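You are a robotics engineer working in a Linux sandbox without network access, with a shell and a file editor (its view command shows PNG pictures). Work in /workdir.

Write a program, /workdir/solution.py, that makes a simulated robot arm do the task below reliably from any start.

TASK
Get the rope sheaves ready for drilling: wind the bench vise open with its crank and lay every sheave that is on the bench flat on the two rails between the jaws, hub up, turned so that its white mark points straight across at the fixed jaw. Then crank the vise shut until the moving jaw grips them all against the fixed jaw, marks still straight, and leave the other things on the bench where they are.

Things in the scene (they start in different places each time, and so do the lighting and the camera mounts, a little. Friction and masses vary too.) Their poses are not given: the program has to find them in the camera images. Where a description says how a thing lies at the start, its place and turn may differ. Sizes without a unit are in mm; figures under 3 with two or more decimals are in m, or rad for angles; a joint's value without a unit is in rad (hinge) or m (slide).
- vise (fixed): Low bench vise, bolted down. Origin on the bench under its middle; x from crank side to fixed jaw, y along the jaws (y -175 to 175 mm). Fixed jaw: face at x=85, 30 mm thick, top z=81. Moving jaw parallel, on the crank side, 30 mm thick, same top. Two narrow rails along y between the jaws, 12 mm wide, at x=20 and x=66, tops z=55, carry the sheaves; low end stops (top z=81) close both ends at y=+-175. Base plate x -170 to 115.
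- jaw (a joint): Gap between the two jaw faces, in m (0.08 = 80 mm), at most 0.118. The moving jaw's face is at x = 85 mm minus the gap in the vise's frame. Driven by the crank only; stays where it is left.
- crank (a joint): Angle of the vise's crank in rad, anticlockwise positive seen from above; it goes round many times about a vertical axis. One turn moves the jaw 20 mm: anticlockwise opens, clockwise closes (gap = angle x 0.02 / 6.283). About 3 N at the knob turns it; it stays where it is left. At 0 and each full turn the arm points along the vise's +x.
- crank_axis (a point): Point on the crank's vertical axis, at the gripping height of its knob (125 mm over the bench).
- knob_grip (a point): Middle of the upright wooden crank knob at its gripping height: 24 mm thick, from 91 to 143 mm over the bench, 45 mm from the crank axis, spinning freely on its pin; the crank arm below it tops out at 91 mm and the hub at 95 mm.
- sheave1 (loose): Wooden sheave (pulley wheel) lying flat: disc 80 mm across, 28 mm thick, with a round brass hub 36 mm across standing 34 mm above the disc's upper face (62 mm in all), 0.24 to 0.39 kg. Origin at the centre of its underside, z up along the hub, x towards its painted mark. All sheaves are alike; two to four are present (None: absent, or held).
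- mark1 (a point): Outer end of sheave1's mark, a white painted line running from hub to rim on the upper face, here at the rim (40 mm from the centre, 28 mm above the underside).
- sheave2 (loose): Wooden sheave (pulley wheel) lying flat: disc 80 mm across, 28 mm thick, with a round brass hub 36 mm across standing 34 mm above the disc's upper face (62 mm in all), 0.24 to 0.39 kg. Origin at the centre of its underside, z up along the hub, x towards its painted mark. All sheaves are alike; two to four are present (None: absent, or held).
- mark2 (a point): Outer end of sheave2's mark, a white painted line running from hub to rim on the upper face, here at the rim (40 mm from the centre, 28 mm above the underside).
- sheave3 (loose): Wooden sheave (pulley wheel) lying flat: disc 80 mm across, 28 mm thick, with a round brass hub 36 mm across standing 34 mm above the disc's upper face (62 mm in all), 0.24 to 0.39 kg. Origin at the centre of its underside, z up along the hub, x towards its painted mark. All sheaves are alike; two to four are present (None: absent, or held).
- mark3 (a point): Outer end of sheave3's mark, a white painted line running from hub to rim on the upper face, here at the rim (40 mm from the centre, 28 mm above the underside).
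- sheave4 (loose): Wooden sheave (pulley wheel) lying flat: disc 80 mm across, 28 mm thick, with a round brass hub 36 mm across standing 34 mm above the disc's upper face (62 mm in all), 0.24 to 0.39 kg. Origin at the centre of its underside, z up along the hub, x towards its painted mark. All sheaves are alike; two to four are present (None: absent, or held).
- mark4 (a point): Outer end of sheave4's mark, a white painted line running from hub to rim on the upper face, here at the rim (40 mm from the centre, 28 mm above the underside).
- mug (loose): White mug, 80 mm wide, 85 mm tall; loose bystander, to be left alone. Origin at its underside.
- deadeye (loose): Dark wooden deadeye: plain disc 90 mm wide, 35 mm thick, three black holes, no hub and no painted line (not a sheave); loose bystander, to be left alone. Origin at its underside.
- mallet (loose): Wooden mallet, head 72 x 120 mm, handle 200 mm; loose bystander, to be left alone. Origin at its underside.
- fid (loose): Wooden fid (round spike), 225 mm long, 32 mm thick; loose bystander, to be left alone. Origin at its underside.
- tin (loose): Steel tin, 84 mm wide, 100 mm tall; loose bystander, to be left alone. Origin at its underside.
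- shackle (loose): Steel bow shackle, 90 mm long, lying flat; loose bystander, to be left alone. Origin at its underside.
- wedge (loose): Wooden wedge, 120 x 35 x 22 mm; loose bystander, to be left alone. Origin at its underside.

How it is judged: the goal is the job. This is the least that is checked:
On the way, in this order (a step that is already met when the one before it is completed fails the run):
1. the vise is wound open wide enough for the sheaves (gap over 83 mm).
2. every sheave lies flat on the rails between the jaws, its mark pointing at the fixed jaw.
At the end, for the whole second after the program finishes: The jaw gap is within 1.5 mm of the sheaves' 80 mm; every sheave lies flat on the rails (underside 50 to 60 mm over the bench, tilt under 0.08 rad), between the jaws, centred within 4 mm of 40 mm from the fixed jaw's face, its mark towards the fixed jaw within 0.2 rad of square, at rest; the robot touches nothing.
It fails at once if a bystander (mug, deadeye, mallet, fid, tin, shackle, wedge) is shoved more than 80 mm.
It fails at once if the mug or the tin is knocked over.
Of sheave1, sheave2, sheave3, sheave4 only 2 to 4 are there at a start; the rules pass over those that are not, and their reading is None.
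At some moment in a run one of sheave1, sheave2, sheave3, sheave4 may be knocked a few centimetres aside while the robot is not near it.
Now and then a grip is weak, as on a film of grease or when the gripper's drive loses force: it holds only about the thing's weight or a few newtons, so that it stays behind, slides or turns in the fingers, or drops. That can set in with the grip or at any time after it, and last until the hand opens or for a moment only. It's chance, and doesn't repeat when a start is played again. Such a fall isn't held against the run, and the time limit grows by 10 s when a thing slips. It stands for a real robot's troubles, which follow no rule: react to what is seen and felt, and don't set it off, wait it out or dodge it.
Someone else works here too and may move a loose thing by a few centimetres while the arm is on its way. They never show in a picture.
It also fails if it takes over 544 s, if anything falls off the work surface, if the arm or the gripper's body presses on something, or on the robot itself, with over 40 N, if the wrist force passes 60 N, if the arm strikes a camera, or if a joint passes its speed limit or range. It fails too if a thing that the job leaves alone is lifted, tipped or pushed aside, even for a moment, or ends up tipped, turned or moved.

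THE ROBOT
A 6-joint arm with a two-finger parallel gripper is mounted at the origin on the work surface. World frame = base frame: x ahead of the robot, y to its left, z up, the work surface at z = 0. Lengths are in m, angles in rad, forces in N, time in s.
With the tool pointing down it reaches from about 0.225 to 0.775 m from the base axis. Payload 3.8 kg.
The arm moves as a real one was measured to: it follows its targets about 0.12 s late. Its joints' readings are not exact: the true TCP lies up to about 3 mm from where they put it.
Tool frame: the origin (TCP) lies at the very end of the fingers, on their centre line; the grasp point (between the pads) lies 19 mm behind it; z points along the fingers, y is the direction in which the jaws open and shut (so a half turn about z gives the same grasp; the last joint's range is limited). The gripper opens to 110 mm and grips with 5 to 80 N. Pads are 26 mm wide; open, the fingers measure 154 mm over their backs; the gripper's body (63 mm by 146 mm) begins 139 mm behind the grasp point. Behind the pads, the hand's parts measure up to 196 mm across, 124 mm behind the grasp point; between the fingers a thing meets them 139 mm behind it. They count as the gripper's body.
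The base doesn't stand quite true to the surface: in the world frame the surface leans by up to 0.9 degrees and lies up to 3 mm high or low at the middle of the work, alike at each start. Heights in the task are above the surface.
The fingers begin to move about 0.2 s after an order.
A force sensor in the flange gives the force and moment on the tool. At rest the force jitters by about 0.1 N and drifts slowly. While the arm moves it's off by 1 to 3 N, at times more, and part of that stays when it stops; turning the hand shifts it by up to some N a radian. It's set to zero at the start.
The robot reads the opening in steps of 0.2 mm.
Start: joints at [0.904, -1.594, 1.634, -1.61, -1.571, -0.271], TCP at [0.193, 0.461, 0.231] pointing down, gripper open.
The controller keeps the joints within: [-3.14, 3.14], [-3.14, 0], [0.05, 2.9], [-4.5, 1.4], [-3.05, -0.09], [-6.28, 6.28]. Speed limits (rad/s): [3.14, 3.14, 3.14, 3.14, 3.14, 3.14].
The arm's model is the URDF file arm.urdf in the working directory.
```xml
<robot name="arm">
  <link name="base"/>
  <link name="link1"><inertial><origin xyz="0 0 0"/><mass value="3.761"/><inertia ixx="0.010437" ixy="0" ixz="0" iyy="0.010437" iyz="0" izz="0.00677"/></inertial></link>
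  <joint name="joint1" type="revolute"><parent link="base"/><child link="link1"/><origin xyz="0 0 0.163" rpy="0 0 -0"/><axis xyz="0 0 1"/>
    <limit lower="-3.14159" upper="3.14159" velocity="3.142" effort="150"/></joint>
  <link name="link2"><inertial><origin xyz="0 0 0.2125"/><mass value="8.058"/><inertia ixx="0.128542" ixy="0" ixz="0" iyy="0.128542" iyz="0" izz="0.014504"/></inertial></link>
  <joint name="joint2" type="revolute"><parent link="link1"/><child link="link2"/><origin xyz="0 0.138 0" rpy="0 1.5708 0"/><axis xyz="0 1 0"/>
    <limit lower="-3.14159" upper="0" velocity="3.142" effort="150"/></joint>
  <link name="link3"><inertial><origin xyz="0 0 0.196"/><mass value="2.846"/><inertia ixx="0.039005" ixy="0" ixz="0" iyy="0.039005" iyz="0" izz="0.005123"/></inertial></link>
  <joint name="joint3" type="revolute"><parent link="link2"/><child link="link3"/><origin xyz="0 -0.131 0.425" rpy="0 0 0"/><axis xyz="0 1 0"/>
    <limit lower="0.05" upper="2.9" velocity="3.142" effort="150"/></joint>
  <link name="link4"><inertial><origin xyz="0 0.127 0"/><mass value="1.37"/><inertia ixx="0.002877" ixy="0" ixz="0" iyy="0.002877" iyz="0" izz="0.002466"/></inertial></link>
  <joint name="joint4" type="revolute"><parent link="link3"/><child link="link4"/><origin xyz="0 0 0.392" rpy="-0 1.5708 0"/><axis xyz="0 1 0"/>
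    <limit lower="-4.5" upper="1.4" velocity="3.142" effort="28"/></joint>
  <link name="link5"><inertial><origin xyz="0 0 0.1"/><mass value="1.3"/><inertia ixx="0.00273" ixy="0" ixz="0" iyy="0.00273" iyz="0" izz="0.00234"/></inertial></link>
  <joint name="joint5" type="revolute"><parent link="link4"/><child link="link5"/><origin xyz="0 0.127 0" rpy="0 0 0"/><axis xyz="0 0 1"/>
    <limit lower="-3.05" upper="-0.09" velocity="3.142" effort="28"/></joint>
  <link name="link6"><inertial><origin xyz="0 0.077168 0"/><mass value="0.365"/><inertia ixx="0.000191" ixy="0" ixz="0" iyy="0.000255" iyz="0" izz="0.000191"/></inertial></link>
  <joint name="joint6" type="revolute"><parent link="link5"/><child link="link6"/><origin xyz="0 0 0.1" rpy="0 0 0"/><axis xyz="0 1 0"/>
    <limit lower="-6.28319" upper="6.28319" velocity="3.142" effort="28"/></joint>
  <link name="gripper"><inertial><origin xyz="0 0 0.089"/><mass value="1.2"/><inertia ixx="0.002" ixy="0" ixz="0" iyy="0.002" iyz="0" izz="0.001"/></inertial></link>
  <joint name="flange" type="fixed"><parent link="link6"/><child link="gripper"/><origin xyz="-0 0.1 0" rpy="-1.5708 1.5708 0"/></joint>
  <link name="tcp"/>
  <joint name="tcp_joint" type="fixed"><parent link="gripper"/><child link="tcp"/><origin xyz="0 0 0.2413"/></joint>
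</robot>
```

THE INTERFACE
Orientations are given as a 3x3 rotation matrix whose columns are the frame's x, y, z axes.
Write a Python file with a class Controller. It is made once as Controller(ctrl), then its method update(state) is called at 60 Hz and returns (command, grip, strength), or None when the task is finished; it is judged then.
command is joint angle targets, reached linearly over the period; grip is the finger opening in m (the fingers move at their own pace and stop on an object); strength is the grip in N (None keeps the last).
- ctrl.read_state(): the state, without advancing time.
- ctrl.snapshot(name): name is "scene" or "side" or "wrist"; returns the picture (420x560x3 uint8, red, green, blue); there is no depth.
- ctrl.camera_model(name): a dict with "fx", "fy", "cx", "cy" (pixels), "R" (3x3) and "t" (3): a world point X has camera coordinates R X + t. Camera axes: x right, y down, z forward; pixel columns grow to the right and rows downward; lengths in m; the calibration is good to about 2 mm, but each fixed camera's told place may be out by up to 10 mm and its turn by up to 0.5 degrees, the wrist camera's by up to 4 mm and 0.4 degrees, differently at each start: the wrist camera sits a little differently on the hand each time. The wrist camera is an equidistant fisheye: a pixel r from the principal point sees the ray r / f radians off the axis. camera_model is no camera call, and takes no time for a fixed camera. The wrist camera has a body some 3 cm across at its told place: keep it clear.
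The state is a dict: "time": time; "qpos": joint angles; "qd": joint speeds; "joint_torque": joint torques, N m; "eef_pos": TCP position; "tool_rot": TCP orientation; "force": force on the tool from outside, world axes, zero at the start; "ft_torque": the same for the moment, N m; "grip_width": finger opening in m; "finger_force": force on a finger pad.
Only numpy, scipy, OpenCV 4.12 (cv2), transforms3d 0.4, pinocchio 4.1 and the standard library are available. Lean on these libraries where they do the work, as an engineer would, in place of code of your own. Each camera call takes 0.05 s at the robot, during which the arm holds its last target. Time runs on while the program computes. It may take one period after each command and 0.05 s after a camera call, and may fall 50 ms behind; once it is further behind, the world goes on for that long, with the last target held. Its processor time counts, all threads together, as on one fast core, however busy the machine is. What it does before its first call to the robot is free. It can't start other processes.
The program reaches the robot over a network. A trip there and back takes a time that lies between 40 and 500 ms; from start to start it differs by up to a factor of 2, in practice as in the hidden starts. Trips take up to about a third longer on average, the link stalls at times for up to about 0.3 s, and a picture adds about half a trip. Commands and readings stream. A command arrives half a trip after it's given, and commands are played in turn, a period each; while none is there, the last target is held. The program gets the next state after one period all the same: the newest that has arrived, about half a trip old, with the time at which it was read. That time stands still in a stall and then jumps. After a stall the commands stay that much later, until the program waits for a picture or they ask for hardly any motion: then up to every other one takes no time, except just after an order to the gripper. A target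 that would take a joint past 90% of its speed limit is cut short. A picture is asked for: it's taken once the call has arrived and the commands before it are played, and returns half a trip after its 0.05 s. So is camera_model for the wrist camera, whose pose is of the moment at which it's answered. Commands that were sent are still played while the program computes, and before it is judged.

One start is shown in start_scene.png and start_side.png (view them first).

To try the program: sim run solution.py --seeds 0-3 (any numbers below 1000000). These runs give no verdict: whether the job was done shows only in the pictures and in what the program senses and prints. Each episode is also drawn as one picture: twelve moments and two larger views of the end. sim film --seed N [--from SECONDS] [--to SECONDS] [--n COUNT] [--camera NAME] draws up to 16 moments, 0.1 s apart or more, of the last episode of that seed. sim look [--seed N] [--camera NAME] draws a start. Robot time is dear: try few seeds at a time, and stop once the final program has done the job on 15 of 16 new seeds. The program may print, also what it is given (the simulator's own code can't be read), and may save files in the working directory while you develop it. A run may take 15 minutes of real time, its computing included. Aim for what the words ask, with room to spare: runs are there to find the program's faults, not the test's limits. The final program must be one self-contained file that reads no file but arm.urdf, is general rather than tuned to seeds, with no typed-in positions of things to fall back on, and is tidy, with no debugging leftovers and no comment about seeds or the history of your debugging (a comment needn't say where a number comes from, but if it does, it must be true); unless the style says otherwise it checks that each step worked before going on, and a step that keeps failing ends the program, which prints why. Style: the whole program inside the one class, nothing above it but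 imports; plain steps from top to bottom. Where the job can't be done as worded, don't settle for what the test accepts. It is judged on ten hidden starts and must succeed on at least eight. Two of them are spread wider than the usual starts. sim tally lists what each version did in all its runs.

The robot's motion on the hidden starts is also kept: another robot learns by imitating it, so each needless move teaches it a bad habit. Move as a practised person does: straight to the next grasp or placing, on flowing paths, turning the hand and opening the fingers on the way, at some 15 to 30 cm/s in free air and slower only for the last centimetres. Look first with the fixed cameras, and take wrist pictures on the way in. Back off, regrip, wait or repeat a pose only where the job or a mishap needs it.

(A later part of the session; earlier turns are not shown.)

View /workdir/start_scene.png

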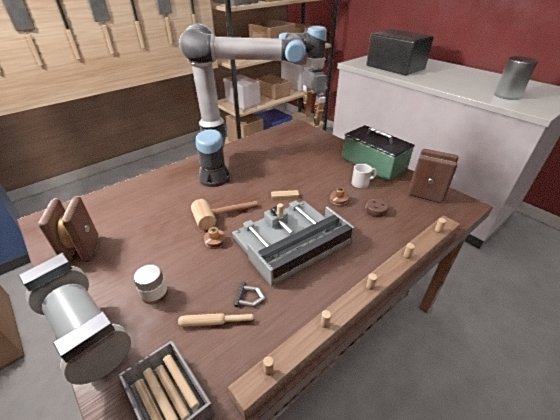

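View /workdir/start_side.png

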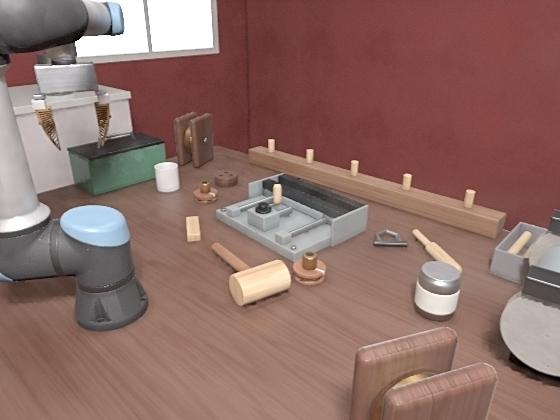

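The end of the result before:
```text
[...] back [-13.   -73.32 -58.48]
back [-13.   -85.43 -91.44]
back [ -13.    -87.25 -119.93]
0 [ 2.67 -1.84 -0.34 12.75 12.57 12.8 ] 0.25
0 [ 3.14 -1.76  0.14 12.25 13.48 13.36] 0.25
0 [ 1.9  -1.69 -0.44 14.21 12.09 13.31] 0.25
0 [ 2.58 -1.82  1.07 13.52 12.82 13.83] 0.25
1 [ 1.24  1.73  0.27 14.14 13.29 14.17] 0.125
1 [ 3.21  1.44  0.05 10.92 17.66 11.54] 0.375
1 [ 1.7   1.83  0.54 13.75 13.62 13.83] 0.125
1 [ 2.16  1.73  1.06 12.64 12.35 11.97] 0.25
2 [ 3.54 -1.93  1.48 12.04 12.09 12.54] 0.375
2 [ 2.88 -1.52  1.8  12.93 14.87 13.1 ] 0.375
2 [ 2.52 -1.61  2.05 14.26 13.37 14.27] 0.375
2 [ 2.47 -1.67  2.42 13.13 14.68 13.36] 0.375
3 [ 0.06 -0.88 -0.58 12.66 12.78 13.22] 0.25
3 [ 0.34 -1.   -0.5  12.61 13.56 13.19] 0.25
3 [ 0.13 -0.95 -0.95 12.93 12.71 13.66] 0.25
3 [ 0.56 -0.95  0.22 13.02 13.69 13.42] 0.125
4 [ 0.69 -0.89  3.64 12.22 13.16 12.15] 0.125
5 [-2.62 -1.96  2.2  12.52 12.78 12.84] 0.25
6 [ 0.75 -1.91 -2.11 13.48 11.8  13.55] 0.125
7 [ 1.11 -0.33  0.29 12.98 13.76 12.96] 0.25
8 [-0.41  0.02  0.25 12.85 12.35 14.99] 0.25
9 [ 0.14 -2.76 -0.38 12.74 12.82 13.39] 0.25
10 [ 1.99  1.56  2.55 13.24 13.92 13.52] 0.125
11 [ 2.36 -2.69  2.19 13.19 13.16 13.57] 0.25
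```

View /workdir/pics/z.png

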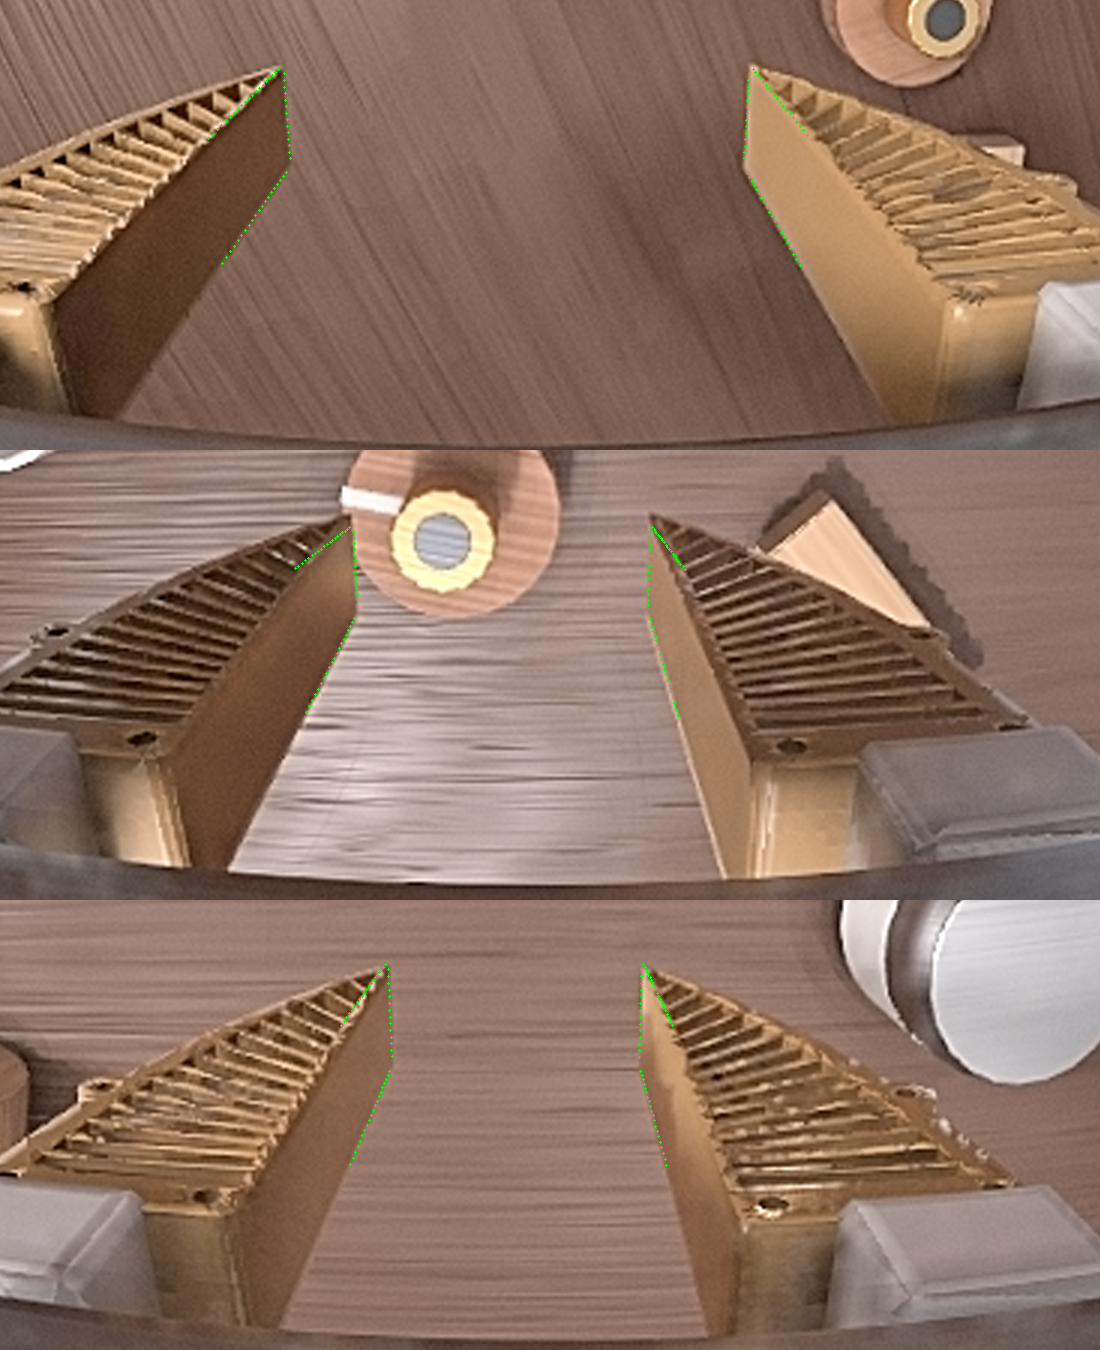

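```bash
cd /workdir; cat > dev/geo2.py <<'E'
from geo import *
def fm(w,a,b,p):
    P,T=lines([x for s in(1,-1) for x in [((-12,s*w,0),(12,s*w,0),14),((-13,s*(w+a),0),(-13,s*(w+b),-50),20),((13,s*w,0),(13,s*w,-70),20)]])
    return P+p[:3],T
A=[]
for k,d in enumerate(D):
    im,c,st=*d['wrist'],d['state']
    p,e,uv=fit(im,toolcam(c,st),lambda p:fm(st['grip_width']*500,p[3],p[4],p),[0,0,0,1.5,15],[3,3,3,2,3]);A.append(p)
a,b=np.median(A,0)[3:];print(np.array(A),a,b)
out=[];V=[];S=[];out2=[]
def back(c,u,v,z):
    x=(u-c['cx'])/c['fx'];y=(v-c['cy'])/c['fx'];r=np.hypot(x,y);d=c['R'].T@np.array([x/r*np.sin(r),y/r*np.sin(r),np.cos(r)]);o=-c['R'].T@c['t'];return (o+d*(z-o[2])/d[2])*1e3
corn=[((105,58),(413,82)),((127,41),(429,7)),((79,72),(381,75)),((86,99),(388,78)),((192,25),(488,63)),((122,58),(431,72)),((170,42),(475,58)),((106,38),(413,45))]
sh=[(0,0,288,26),(0,2,135,120),(1,0,360,142),(1,2,197,146),(2,0,187,67),(2,2,190,95),(3,0,263,173),(4,2,281,178),(5,0,367,162),(5,2,331,139),(6,0,210,165),(7,2,135,139)]
cams={}
for k in range(8):
    o=[]
    for im,c,st in [(*D[k]['wrist'],D[k]['state'])]+W[k]:
        o.append(fit(im,toolcam(c,st),lambda p:fm(st['grip_width']*500,a,b,p),[0,0,0],[3,3,3])[0])
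    print(k,np.ravel(o))
    for j in range(3):
        im,c,st=W[k][j];cams[k,j]=dict(c,t=c['t']+c['R']@st['tool_rot']@o[0]/1e3)
    im=W[k][1][0];c=cams[k,1]
    L,R=[back(c,*x,.081) for x in corn[k]];yaw=np.arctan2(-(L-R)[0],(L-R)[1]);ce=(L+R)/2-115*np.array([np.cos(yaw),np.sin(yaw),0])
    def vm(p):
        yo,xs,zp,xa,rc,zc,rh=p[6:]
        P,T=cat(lines([((115,-175,81),(115,175,81),50),((85,-175,81),(85,175,81),30),((-170,-80,zp),(-170,80,zp),20)]+[x for s in(1,-1) for x in [((xs,s*yo,81),(115,s*yo,81),25),((87,s*175,81),(113,s*175,81),10),((xs,s*176,81),(xs,s*182,81),3),((-110,s*175,zp),(-45,s*175,zp),12)]]),circ((xa,0,zc),rc,24),circ((xa,0,95),rh,16))
        M=Ro.from_euler('xyz',p[3:6],degrees=True).as_matrix();return P@M.T+p[:3],T@M.T
    p,e,uv=fit(im,c,vm,[*ce[:2],0,0,0,np.degrees(yaw),183,-35,30,-125,24,78,14],[5,5,5,.7,.7,2,2,3,5,5,1,3,1]);V.append(p);out.append(draw(im,uv,2)[:640,120:1020])
print(np.array(V),np.median(V,0))
for k,j,u,v in sh:
    im=W[k][j][0];c=cams[k,j];ce=back(c,u,v,.062)
    p,e,uv=fit(im,c,lambda p:cat(circ(p[:3]+[0,0,28],40,48),circ(p[:3]+[0,0,62],p[3],24),circ(p[:3]+[0,0,62],p[4],16)),[*ce[:2],0,18,10],[5,5,8,1,1],(3,3,2,2,2));print(k,p,e)
    out2.append(cv2.getRectSubPix(draw(im,uv,4),(420,420),tuple(uv[:48].mean(0)*4)))
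cv2.imwrite('pics/z.png',np.vstack([np.hstack(out[i:i+2]) for i in (0,2)]))
cv2.imwrite('pics/z2.png',np.vstack([np.hstack(out2[i:i+4]) for i in (0,4,8)]))
E
python3 dev/geo2.py
```

View /workdir/pics/z2.png

```text
[[ 2.38 -1.78 -0.3   1.27 18.36]
 [ 2.33  1.82  0.57  1.65 20.5 ]
 [ 1.95 -1.28  2.23 -1.34 21.27]
 [-0.16 -0.92 -0.75  0.83 18.35]
 [-0.23 -0.96  3.65  1.76 21.16]
 [-3.05 -1.9   2.29  1.11 19.06]
 [ 1.15 -1.97 -1.96  1.82 20.9 ]
 [ 1.   -0.3   0.35  0.59 21.16]
 [ 1.2  -0.06  0.19 -0.21 19.07]
 [ 0.2  -2.7  -0.27  1.81 20.06]
 [ 2.43  1.61  2.6   0.29 19.53]
 [ 2.78 -2.69  2.   -1.14 17.76]] 0.972414886766942 19.79432204560929
0 [ 2.41 -1.79 -0.33  3.   -1.84  0.02  2.52 -1.75 -0.35  3.22 -1.86  1.07]
1 [2.27 1.81 0.7  1.27 1.43 0.43 2.27 1.86 1.1  1.42 1.61 1.4 ]
2 [ 1.91 -1.15  2.58  2.62 -1.61  1.97  3.02 -1.47  2.68  2.97 -1.5   0.19]
3 [-0.11 -0.89 -0.78  0.31 -0.91 -0.61  0.34 -0.95 -0.83  0.7  -0.93  0.57]
4 [-0.39 -0.96  3.9  -1.34 -1.09  2.57 -1.13 -1.24  4.91 -0.91 -1.41  2.11]
5 [-3.01 -1.89  2.23 -2.37 -1.68  2.48 -2.48 -1.76  2.58 -2.7  -1.52  1.61]
6 [ 1.03 -1.97 -1.83 -0.06 -2.13 -2.44 -0.09 -2.15 -2.45  0.41 -2.47 -2.51]
7 [ 1.03 -0.32  0.25  0.42 -0.   -0.16  0.82 -0.16 -0.14 -0.02 -0.15  0.75]
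[[ 586.92   13.99    4.21    0.7    -0.73   -5.6   182.13  -34.26   26.71 -124.77   24.57   77.81   13.77]
 [ 646.59  -42.81    4.42    0.29   -1.01    7.24  182.38  -34.14   27.4  -124.19   24.7    78.51   13.58]
 [ 583.32   47.61    1.57   -0.98    0.11   -3.64  182.22  -34.72   35.72 -126.16   24.68   77.67   14.34]
 [ 560.19   28.61    0.76   -1.02    0.68    2.1   181.9   -34.19   36.5  -125.84   24.53   77.09   14.16]
 [ 616.94  -99.17    3.51    0.04   -0.37   -4.51  182.1   -33.9    25.97 -123.98   24.39   77.88   13.3 ]
 [ 586.59  -13.85    4.66    0.38   -0.63   -2.99  181.74  -33.57   25.53 -124.36   24.55   76.63   14.29]
 [ 610.03  -81.7     4.33    0.13   -0.35   -0.64  181.95  -34.29   26.24 -124.32   24.27   78.99   13.37]
 [ 621.04    5.21    3.78    0.26   -1.03   -2.53  182.42  -33.41   28.29 -124.21   24.53   78.94   13.43]] [ 598.48   -4.32    3.99    0.2    -0.5    -2.76  182.12  -34.16   27.06 -124.34   24.54   77.85   13.67]
0 [601.33 316.59   2.14  17.58   9.86] 0.25
0 [ 544.49 -240.1     0.33   17.25    9.88] 0.25
1 [488.98 243.18  -0.53  16.93   9.84] 0.25
1 [ 514.91 -309.38   -0.34   17.33    9.93] 0.125
2 [564.68 413.73   1.75  17.18   9.92] 0.25
2 [ 565.68 -298.32   -2.48   17.42    9.88] 0.25
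3 [455.79 339.74  -0.09  16.99   9.91] 0.25
4 [ 479.92 -387.26   -2.04   16.85    9.91] 0.25
5 [464.12 239.38  -0.41  16.95   9.76] 0.25
5 [ 515.82 -434.87   -1.33   17.29    9.63] 0.25
6 [465.44 390.4    1.94  17.29   9.77] 0.125
7 [ 524.54 -240.18   -2.42   17.23   10.01] 0.25
```

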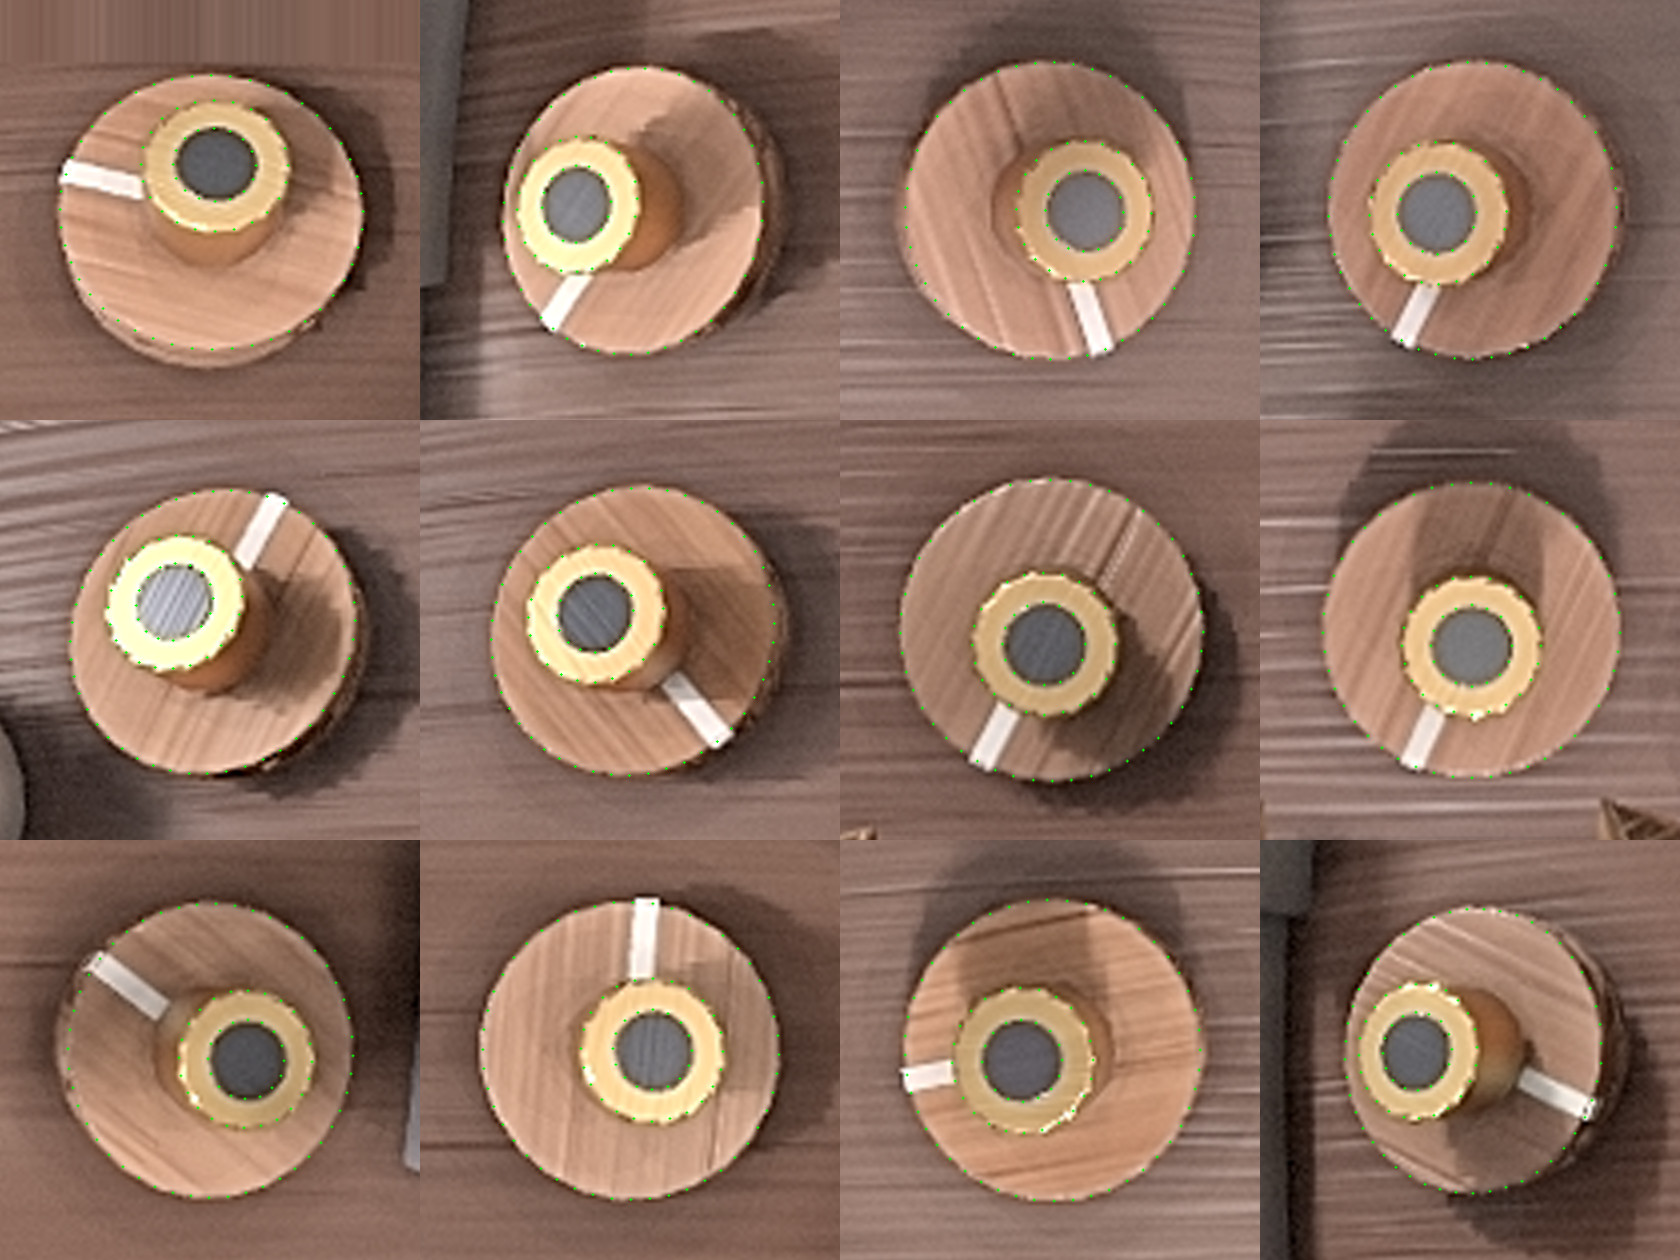

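```bash
cd /workdir; cat > solution.py <<'E'
from types import SimpleNamespace

import cv2
import numpy as np
import pinocchio as pin
from scipy import ndimage
from scipy.spatial.transform import Rotation


class Controller:
    """Winds the vise open, lays the sheaves on its rails and winds it shut on them.

    Places are in the vise's frame, in m, unless said otherwise. A heading is the direction,
    seen from above, of the hand's camera side; heading 0 faces the fixed jaw.
    The steps are generators that yield one command per control period.
    """

    PERIOD = 1 / 60

    # The vise.
    JAW_FACE, JAW_THICKNESS, JAW_TOP, RAIL_TOP, HALF_LENGTH = 0.085, 0.030, 0.081, 0.055, 0.175
    CRANK_X, CRANK_RADIUS, GAP_PER_RAD = -0.125, 0.045, 0.020 / (2 * np.pi)
    KNOB_RADIUS, KNOB_TOP = 0.012, 0.143
    OPEN_GAP, SEAT_X, SEAT_PITCH = 0.092, 0.040, 0.086

    # A sheave, and the tallest thing that may stand beside it.
    DISC_RADIUS, DISC_TOP, HUB_RADIUS, HUB_TOP = 0.040, 0.028, 0.018, 0.062
    BYSTANDER_TOP = 0.100

    # The hand: openings, fingertip heights, grip forces and speeds.
    WIDE, NARROW = 0.110, 0.056
    HUB_GRIP_Z, KNOB_GRIP_Z = 0.036, 0.106
    HUB_FORCE, KNOB_FORCE = 25, 20
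    FAST, NEAR, SLOW, TURN_RATE, CRANK_RATE = 0.27, 0.15, 0.05, 1.9, 3.4
    OVERVIEW = (-0.090, 0.0, 0.220)

    def __init__(self, ctrl):
        cv2.setNumThreads(1)
        self.ctrl = ctrl
        self.arm = pin.buildModelFromUrdf("arm.urdf")
        self.arm_data = self.arm.createData()
        self.tcp = self.arm.getFrameId("tcp")
        self.vise = pin.SE3.Identity()
        self.sheaves = []
        self.grip, self.strength = self.WIDE, self.KNOB_FORCE
        self.steps = self.job()

    def update(self, state):
        self.state = state
        try:
            return next(self.steps, None)
        except RuntimeError as reason:
            print(f"Stopped: {reason}")
            return None

    #JOB

    # ------------------------------------------------------------------ finding the vise

    def find_vise(self, views):
        """Place the vise roughly from the fixed cameras: a large grey block on the brown bench."""
        step = 0.005
        cells = self.grid((0.55, 0, 0.04), 0.6, step)
        grey = np.min([np.clip(1 - self.sample(v.red, self.project(v, cells), 1) / 0.2, 0, 1)
                       for v in views], axis=0)
        grey *= np.linalg.norm(cells, axis=-1) < 0.95
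        best = (-1, None)
        for yaw in np.arange(-1.2, 1.21, 0.08):
            x, y, _ = np.abs(self.grid((0, 0, 0), 0.3, step) @ self.turn(yaw)).transpose(2, 0, 1)
            beyond = np.maximum(x - 0.1425, y - 0.18)
            inside, around = beyond < 0, (beyond > 0.01) & (beyond < 0.05)
            match = cv2.filter2D(grey, -1, inside / inside.sum() - around / around.sum())
            if match.max() > best[0]:
                middle = cells.reshape(-1, 3)[match.argmax()]
                best = (match.max(), np.r_[middle + self.turn(yaw) @ (0.0275, 0, -0.04), 0, 0, yaw])
        if best[0] < 0.3:
            raise RuntimeError("the fixed cameras do not show the vise")
        self.vise = self.rigid(best[1])
        self.vise *= self.rigid(np.mean([self.match_vise(v, 0.045, 0.2)[0] for v in views], axis=0))

    def match_vise(self, view, reach, swing):
        """The vise's offset from where it is believed to be, and how well the picture bears it out."""
        edges = [((x, -0.175, z), (x, 0.175, z), 24)
                 for x, z in ((0.115, self.JAW_TOP), (self.JAW_FACE, self.JAW_TOP), (-0.170, 0.030))]
        for s in (1, -1):
            edges += [((-0.035, s * 0.183, self.JAW_TOP), (0.115, s * 0.183, self.JAW_TOP), 20),
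                      ((-0.035, s * 0.175, self.JAW_TOP), (0.115, s * 0.175, self.JAW_TOP), 8),
                      ((-0.170, s * 0.175, 0.030), (-0.045, s * 0.175, 0.030), 14)]
        outline = np.concatenate([self.line(*edge) for edge in edges]
                                 + [self.circle((self.CRANK_X, 0, 0.078), 0.0245, 24),
                                    self.circle((self.CRANK_X, 0, 0.095), 0.014, 12)])
        trials = [(*self.slide(view, outline @ self.turn(yaw).T, reach, 0.002 if view.wrist else 0.004), yaw)
                  for yaw in np.arange(-swing, swing + 1e-6, 0.02)]
        _, shift, yaw = max(trials, key=lambda trial: trial[0])

        def shape(pose):
            return outline @ self.rigid(pose).rotation.T + pose[:3]

        free = 1 if view.wrist else 0.01
        pose = self.fit(view, shape, np.r_[shift, 0, 0, yaw],
                        (0.01, 0.01, 0.01 * free, 0.008 * free, 0.008 * free, 0.02))
        return pose, self.support(view, shape(pose))

    def read_gap(self, view):
        """The jaw gap: the knob gives the part of a turn and the moving jaw the number of turns."""
        angles = np.radians(np.arange(360))
        tops = self.knob(angles * self.GAP_PER_RAD, self.KNOB_TOP)
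        cap = self.circle((0, 0, 0), 0.0105, 20)
        edge = self.support(view, cap + tops[0], tops - tops[0])
        body = tops[:, None, None] + 0.8 * cap[:, 0] - np.outer((0, 0.02, 0.04), (0, 0, 1))[:, None]
        wood = np.clip(self.sample(view.yellow, self.project(view, body)) / 0.2, 0, 1).mean(axis=(1, 2))
        knob = ndimage.gaussian_filter1d(edge + wood, 1, mode="wrap")
        gaps = np.radians(np.arange(6 * 360)) * self.GAP_PER_RAD
        best = (np.tile(knob, 6) + 0.5 * self.jaw_match(view, gaps)).argmax()
        self.dbg = (knob[best % 360], knob.max(), self.jaw_match(view, gaps[best % 360::360]))
        if knob[best % 360] < 0.7:
            raise RuntimeError("the wrist camera does not show the crank's knob")
        return gaps[best]

    def jaw_match(self, view, gaps):
        """For each gap, how much the moving jaw's top looks like a plain band between two edges."""
        xs = np.arange(-0.075, 0.095, 0.0005)
        x, y = np.meshgrid(xs, np.arange(-0.16, 0.16, 0.002), indexing="ij")
        pixels = self.project(view, np.dstack([x, y, np.full_like(x, self.JAW_TOP)]))
        strip = cv2.blur(np.log(self.sample(view.colour[..., 0], pixels) + 10), (9, 1))
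        clear = self.sample(view.clear, pixels) > 0.99
        contrast = np.tanh(np.abs(np.gradient(strip, axis=0)) / 0.06)
        edge = (contrast * clear).sum(axis=1) / (clear.sum(axis=1) + 1)
        near, within = ndimage.maximum_filter1d(edge, 7), ndimage.maximum_filter1d(edge, 43)
        face = self.JAW_FACE - gaps
        return ((np.interp(face, xs, near) + np.interp(face - self.JAW_THICKNESS, xs, near)) / 2
                - np.interp(face - self.JAW_THICKNESS / 2, xs, within))

    def knob(self, gap, height):
        """The point of the knob's axis at this height when the jaws have this gap."""
        angle = np.asarray(gap) / self.GAP_PER_RAD
        return np.stack([self.CRANK_X + self.CRANK_RADIUS * np.cos(angle),
                         self.CRANK_RADIUS * np.sin(angle), np.full_like(angle, height)], axis=-1)

    # ------------------------------------------------------------------ finding the sheaves

    def survey(self, views):
        """The sheaves that the two fixed cameras show on the bench."""
        found = []
        for spot in np.concatenate([self.brass_spots(v, 2.0, 0.036) for v in views]):
            if self.over_vise(spot):
                continue
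            sightings = [self.sight_sheave(v, spot) for v in views]
            scores = np.array([score for score, _ in sightings])
            places = [place for _, place in sightings]
            paint = sum(self.paint(v, place) for v, place in zip(views, places))
            found.append(SimpleNamespace(place=np.average(places, axis=0, weights=scores ** 2 + 1e-6),
                                         mark=np.radians(paint.argmax() - 180), lean=np.zeros(2),
                                         score=scores.mean(), dbg=scores))
        return self.distinct(found, self.T1)

    def sight_sheave(self, view, spot):
        """How much a fixed camera's picture near this spot looks like a sheave, and where."""
        towards = self.eye(view) - spot
        turn = self.turn(np.arctan2(towards[1], towards[0]))
        rim = self.circle((0, 0, self.DISC_TOP), self.DISC_RADIUS, 28)
        foot = self.circle((0, 0, 0.002), self.DISC_RADIUS, 20)
        sides = [self.line((0, y, 0.032), (0, y, 0.060), 5) for y in (self.HUB_RADIUS, -self.HUB_RADIUS)]
        outline = np.concatenate([rim[rim[:, 0, 0] > -0.033], foot[foot[:, 0, 0] > 0.01], *sides,
                                  self.circle((0, 0, self.HUB_TOP), self.HUB_RADIUS, 12)]) @ turn.T + spot
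        shifts = self.grid((0, 0, 0), 0.024, 0.002).reshape(-1, 3)

        def yellow(points):
            return self.sample(view.yellow, self.project(view, np.array(points) @ turn.T + spot + shifts[:, None]))

        hub = yellow([(0.016, y, z) for y in (-0.009, 0, 0.009) for z in (0.039, 0.049)]).mean(axis=1)
        beside = yellow([(0.016, 0.030, 0.046), (0.016, -0.030, 0.046), (0, 0, self.HUB_TOP)]).max(axis=1)
        scores = self.support(view, outline, shifts) + np.clip(2 * (hub - beside), -0.4, 0.4)
        return scores.max(), spot + shifts[scores.argmax()]

    def sheaves_below(self, view):
        """The sheaves that the wrist camera shows, on the bench or on the vise."""
        found = []
        for spot in self.brass_spots(view, 9.0, self.HUB_TOP):
            top = spot + (0, 0, self.HUB_TOP)
            ray = self.eye(view) - top
            levels = (0.030, self.RAIL_TOP, 0.075) if self.over_vise(spot, 0.03) else ()
            starts = [spot + ray * level / ray[2] for level in (0, *levels)]
            found.append(self.match_sheave(view, starts, 0.024))
        return self.distinct([sheave for sheave in found if sheave], self.T2)

    def match_sheave(self, view, starts, reach):
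        """Fit a sheave to the wrist picture near one of these places; None if there is none."""
        outline = np.concatenate([self.circle((0, 0, self.DISC_TOP), self.DISC_RADIUS, 48),
                                  self.circle((0, 0, self.HUB_TOP), 0.0173, 16),
                                  self.circle((0, 0, self.HUB_TOP), 0.0099, 16)])
        trials = [(*self.slide(view, outline[::2] + start, reach, 0.0015), start) for start in starts]
        score, shift, start = max(trials, key=lambda trial: trial[0])
        if score < 0.25:
            return None

        def shape(pose):
            return outline @ self.rigid(np.r_[pose, 0]).rotation.T + pose[:3]

        pose = self.fit(view, shape, np.r_[start + shift, 0, 0], (0.01, 0.01, 0.01, 0.1, 0.1))
        paint = self.paint(view, pose[:3], pose[3:])
        return SimpleNamespace(place=pose[:3], lean=pose[3:], score=self.support(view, shape(pose)),
                               mark=np.radians(paint.argmax() - 180) if paint.max() > 0.2 else None, dbg=paint.max())

    def paint(self, view, place, lean=(0, 0)):
        """How much whiter than its surroundings a sheave's face is, for each degree from -180."""
        rings = [-self.circle((0, 0, 0), r, 360)[:, 0] for r in np.linspace(0.024, 0.037, 6)]
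        face = (np.array(rings) + (0, 0, self.DISC_TOP)) @ self.rigid(np.r_[place, lean, 0]).rotation.T + place
        pixels = self.project(view, face)
        ray = self.eye(view) - place
        clear = self.sample(view.clear, pixels) > 0.99
        for rise in np.linspace(0, self.HUB_TOP - self.DISC_TOP, 8):
            clear &= np.linalg.norm((face - place + ray * rise / ray[2])[..., :2], axis=-1) > 0.020
        blue = ndimage.gaussian_filter1d(self.sample(view.blue, pixels), 3, mode="wrap")
        ridge = blue - np.maximum(np.roll(blue, 18, axis=1), np.roll(blue, -18, axis=1))
        return ndimage.gaussian_filter1d((ridge * clear).sum(axis=0) / np.maximum(clear.sum(axis=0), 2), 2, mode="wrap")

    def brass_spots(self, view, size, height):
        """Places within the arm's reach under the yellowest blobs, taken to be at this height."""
        yellow = view.yellow * view.clear
        blobs = cv2.GaussianBlur(yellow, (0, 0), size) - cv2.blur(yellow, (int(8 * size) + 1,) * 2)
        rows, columns = np.nonzero((blobs == ndimage.maximum_filter(blobs, 7)) & (blobs > 0.03))
        order = np.argsort(-blobs[rows, columns])
        x, y = ((np.c_[columns, rows][order] - view.centre) / view.focal).T
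        off_axis = np.hypot(x, y) + 1e-9
        rays = np.c_[x, y, off_axis / np.tan(off_axis) if view.wrist else np.ones_like(x)]
        rays = rays @ (view.pose * self.vise).rotation
        eye = self.eye(view)
        spots = (eye + rays * (height - eye[2]) / rays[:, 2:]) * (1, 1, 0)
        world = spots @ self.vise.rotation.T + self.vise.translation
        return spots[(np.abs(np.linalg.norm(world, axis=1) - 0.51) < 0.29) & (world[:, 0] > 0.1)][:12]

    @staticmethod
    def distinct(found, least):
        """The best of the matches that score enough, one for each sheave."""
        kept = []
        for sheave in sorted(found, key=lambda s: -s.score):
            if sheave.score > least and all(np.linalg.norm((sheave.place - k.place)[:2]) > 0.06 for k in kept):
                kept.append(sheave)
        return kept

    @staticmethod
    def over_vise(place, margin=0.0):
        return (np.abs(place[..., 0] + 0.0275) < 0.1425 + margin) & (np.abs(place[..., 1]) < 0.183 + margin)

    # ------------------------------------------------------------------ pictures

    def fixed_view(self, name):
        model = self.ctrl.camera_model(name)
        pose = pin.SE3(np.array(model["R"]), np.array(model["t"]))
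        image = self.ctrl.snapshot(name)
        return self.make_view(image, model, pose, np.ones(image.shape[:2], np.float32), wrist=False)

    def wrist_view(self):
        """A wrist picture, with the parts that the hand hides masked out."""
        image = self.ctrl.snapshot("wrist")
        self.state = self.ctrl.read_state()
        tool = pin.SE3(self.state["tool_rot"], self.state["eef_pos"])
        view = self.make_view(image, self.lens, self.mount * self.vise.inverse(),
                              np.ones(image.shape[:2], np.float32), wrist=True)
        pad = self.state["grip_width"] / 2
        if len(self.mount_errors) < 2:
            self.mount_errors.append(self.match_fingers(view, pad))
        mount = self.mount * pin.SE3(np.eye(3), np.mean(self.mount_errors, axis=0))
        view.pose = mount * self.vise.inverse()
        corners = [(0.015, -0.002, 0.001), (0.015, 0.003, 0.001), (0.015, 0.023, -0.055),
                   (0.017, 0.038, -0.092), (0.026, 0.050, -0.130), (0.026, 0.050, -0.165), (0.015, -0.002, -0.160)]
        for side in (1, -1):
            finger = np.array([(s * x, side * (pad + y), z) for x, y, z in corners for s in (1, -1)])
            cv2.fillConvexPoly(view.clear, cv2.convexHull(self.project(view, finger).round().astype(np.int32)), 0)
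        view.clear[int(self.project(view, np.array((-0.0235, 0.04, -0.158)))[1]):] = 0
        view.edges *= view.clear[..., None]
        view.pose = mount * tool.inverse()
        return view

    def match_fingers(self, view, pad):
        """How far the fingers appear from their place, in a view posed in the tool's frame."""
        outline = np.concatenate([self.line(*edge) for s in (1, -1) for edge in (
            ((-0.012, s * pad, 0), (0.012, s * pad, 0), 14),
            ((-0.013, s * (pad + 0.001), 0), (-0.013, s * (pad + 0.0198), -0.05), 20),
            ((0.013, s * pad, 0), (0.013, s * pad, -0.07), 20))])
        return self.fit(view, lambda shift: outline + shift, np.zeros(3), (0.003, 0.003, 0.003))

    @staticmethod
    def make_view(image, model, pose, clear, wrist):
        """A picture with its camera, its colour ratios and its edges (as doubled-angle vectors)."""
        rgb = cv2.GaussianBlur(image.astype(np.float32), (0, 0), 0.7) * float(110 / image.mean())
        r, g, b = cv2.split(rgb)
        colour = cv2.merge([(r + g + b) / 3, 2 * (r - g), 2 * (g - b)])
        dx, dy = (cv2.Sobel(colour, -1, *order, scale=1 / 8) for order in ((1, 0), (0, 1)))
        xx, yy, xy = (cv2.transform(product, np.ones((1, 3))) for product in (dx * dx, dy * dy, dx * dy))
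        r, g, b = (np.log(channel + 6) for channel in (r, g, b))
        return SimpleNamespace(pose=pose, wrist=wrist, clear=clear, colour=colour, red=r - b, yellow=g - b, blue=b,
                               edges=cv2.merge([xx - yy, 2 * xy]) / (xx + yy + 30)[..., None],
                               focal=np.array([model["fx"], model["fy"]]), centre=np.array([model["cx"], model["cy"]]))

    def eye(self, view):
        return (view.pose * self.vise).inverse().translation.copy()

    def project(self, view, points):
        pose = view.pose * self.vise
        seen = (points.reshape(-1, 3) @ pose.rotation.T + pose.translation).reshape(points.shape)
        across = np.hypot(seen[..., :1], seen[..., 1:2]) + 1e-12
        scale = np.arctan2(across, seen[..., 2:]) / across if view.wrist else 1 / seen[..., 2:]
        return seen[..., :2] * scale * view.focal + view.centre

    @staticmethod
    def sample(layer, pixels, outside=0, how=cv2.INTER_LINEAR):
        values = cv2.remap(layer, pixels.reshape(len(pixels), -1, 2).astype(np.float32), None, how, borderValue=outside)
        return values.reshape(pixels.shape[:-1] + layer.shape[2:])

    # ------------------------------------------------------------------ matching outlines
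    # An outline is an array of point pairs: a point of an edge, and one slightly further along it.

    @staticmethod
    def line(start, end, count):
        along = np.linspace(0.06, 0.94, count)[:, None, None] + [[0], [0.001]]
        return start + along * np.subtract(end, start)

    @staticmethod
    def circle(centre, radius, count):
        angle = np.arange(count)[:, None] * 2 * np.pi / count + (0, 0.001)
        return centre + radius * np.dstack([np.cos(angle), np.sin(angle), 0 * angle])

    @staticmethod
    def grid(centre, reach, step):
        x, y = np.meshgrid(*[np.arange(-reach, reach + step / 2, step)] * 2, indexing="ij")
        return centre + np.dstack([x, y, 0 * x])

    @staticmethod
    def turn(angle):
        return Rotation.from_euler("z", angle).as_matrix()

    @staticmethod
    def rigid(pose):
        return pin.SE3(Rotation.from_euler("xyz", pose[3:]).as_matrix(), np.array(pose[:3]))

    def trace(self, view, outline):
        """An outline's pixels and its unit normals in the picture."""
        pixels = self.project(view, outline)
        normals = (pixels[:, 1] - pixels[:, 0])[:, ::-1] * (-1, 1)
        return pixels[:, 0], normals / np.linalg.norm(normals, axis=1, keepdims=True)

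    def support(self, view, outline, shifts=None):
        """The share of an outline's visible part that lies along edges; given shifts, one for each."""
        pixels, normals = self.trace(view, outline)
        if shifts is not None:
            pixels = self.project(view, outline[:, 0] + shifts[:, None])
        x, y = normals.T
        along = np.tensordot(self.sample(view.edges, pixels), np.c_[x * x - y * y, 2 * x * y])
        return along / np.maximum(self.sample(view.clear, pixels).sum(axis=-1), 0.6 * len(outline))

    def slide(self, view, outline, reach, step):
        """The best support among level shifts of an outline, and that shift."""
        shifts = self.grid((0, 0, 0), reach, step).reshape(-1, 3)
        scores = self.support(view, outline, shifts)
        return scores.max(), shifts[scores.argmax()]

    def fit(self, view, shape, guess, spread):
        """Adjust a shape's parameters, loosely tied to the guess, until its outline lies on edges."""
        values, spread = guess, np.array(spread)
        for reach in (6, 5, 4, 3, 2, 2):
            pixels, normals = self.trace(view, shape(values))
            offsets = np.arange(-reach, reach + 0.01, 0.125)
            ahead, behind = (self.sample(view.colour, pixels[:, None] + (offsets[:, None] + half) * normals[:, None],
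                                         how=cv2.INTER_CUBIC) for half in (0.7, -0.7))
            contrast = np.linalg.norm(ahead - behind, axis=2)
            misses = offsets[(contrast * np.exp(-0.25 * (offsets / reach) ** 2)).argmax(axis=1)]
            trust = np.minimum(contrast.max(axis=1) / 12, 1) * (np.abs(misses) < reach) * self.sample(view.clear, pixels)
            slopes = np.array([((self.project(view, shape(values + 0.01 * nudge)[:, 0]) - pixels) * normals).sum(axis=1)
                               for nudge in np.diag(spread)]) / 0.01
            change = np.zeros(len(values))
            for _ in range(6):
                weighted = slopes * trust / (1 + (4 * (misses - change @ slopes) / reach) ** 2)
                change = np.linalg.solve(weighted @ slopes.T + np.eye(len(values)),
                                         weighted @ misses - (values - guess) / spread)
            values = values + change * spread
        return values
E
cat > dev/off.py <<'E'
import sys,time;sys.path.insert(0,'/workdir')
from common import *
import pinocchio as pin
from solution import Controller
np.set_printoptions(precision=3,suppress=True,linewidth=170)
class Fake:
    def __init__(s,d): s.d=dict(d)
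    def snapshot(s,n): return s.d[n][0]
    def camera_model(s,n): return s.d[n][1]
    def read_state(s): return s.d['state']
def show(L):
    for s in L: print('    ',s.place,s.lean,'mark',s.mark and round(s.mark,2),'score %.2f'%s.score,s.dbg)
for k in range(12):
    f=Fake(D[k]);c=Controller(f);c.T1=.42;c.T2=.3
    t=time.time();V=[c.fixed_view(n) for n in('scene','side')];c.find_vise(V);print(k,c.vise.translation,pin.rpy.matrixToRpy(c.vise.rotation),round(time.time()-t,2))
    if k<8:
        c.lens=f.camera_model('wrist');st=f.read_state();c.mount=pin.SE3(c.lens['R'],c.lens['t'])*pin.SE3(st['tool_rot'],st['eef_pos']);c.mount_errors=[];c.wrist_view()
        def wv(j):
            f.d['wrist']=W[k][j][:2];f.d['state']=W[k][j][2];return c.wrist_view()
        t=time.time();v=wv(1);p,s=c.match_vise(v,.03,.04);c.vise*=c.rigid(p);print('  wrist',p,round(s,2),'gap',c.read_gap(v).round(4),np.hstack(c.dbg),round(time.time()-t,2))
    for x in V: x.pose=x.pose*c.vise*c.rigid(c.match_vise(x,.028,0)[0]*[1,1,1,0,0,0])*c.vise.inverse()
    t=time.time();L=c.survey(V);print('  survey',round(time.time()-t,2));show(L)
    if k<8:
        t=time.time();L=sum([c.sheaves_below(wv(j)) for j in range(3)],[]);print('  below',round((time.time()-t)/3,2));show(L)
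E
OMP_NUM_THREADS=1 python3 dev/off.py
```

```text
Traceback (most recent call last):
  File "/workdir/dev/off.py", line 14, in <module>
    f=Fake(D[k]);c=Controller(f);c.T1=.42;c.T2=.3
                   ~~~~~~~~~~^^^
  File "/workdir/solution.py", line 46, in __init__
    self.steps = self.job()
                 ^^^^^^^^
AttributeError: 'Controller' object has no attribute 'job'
```

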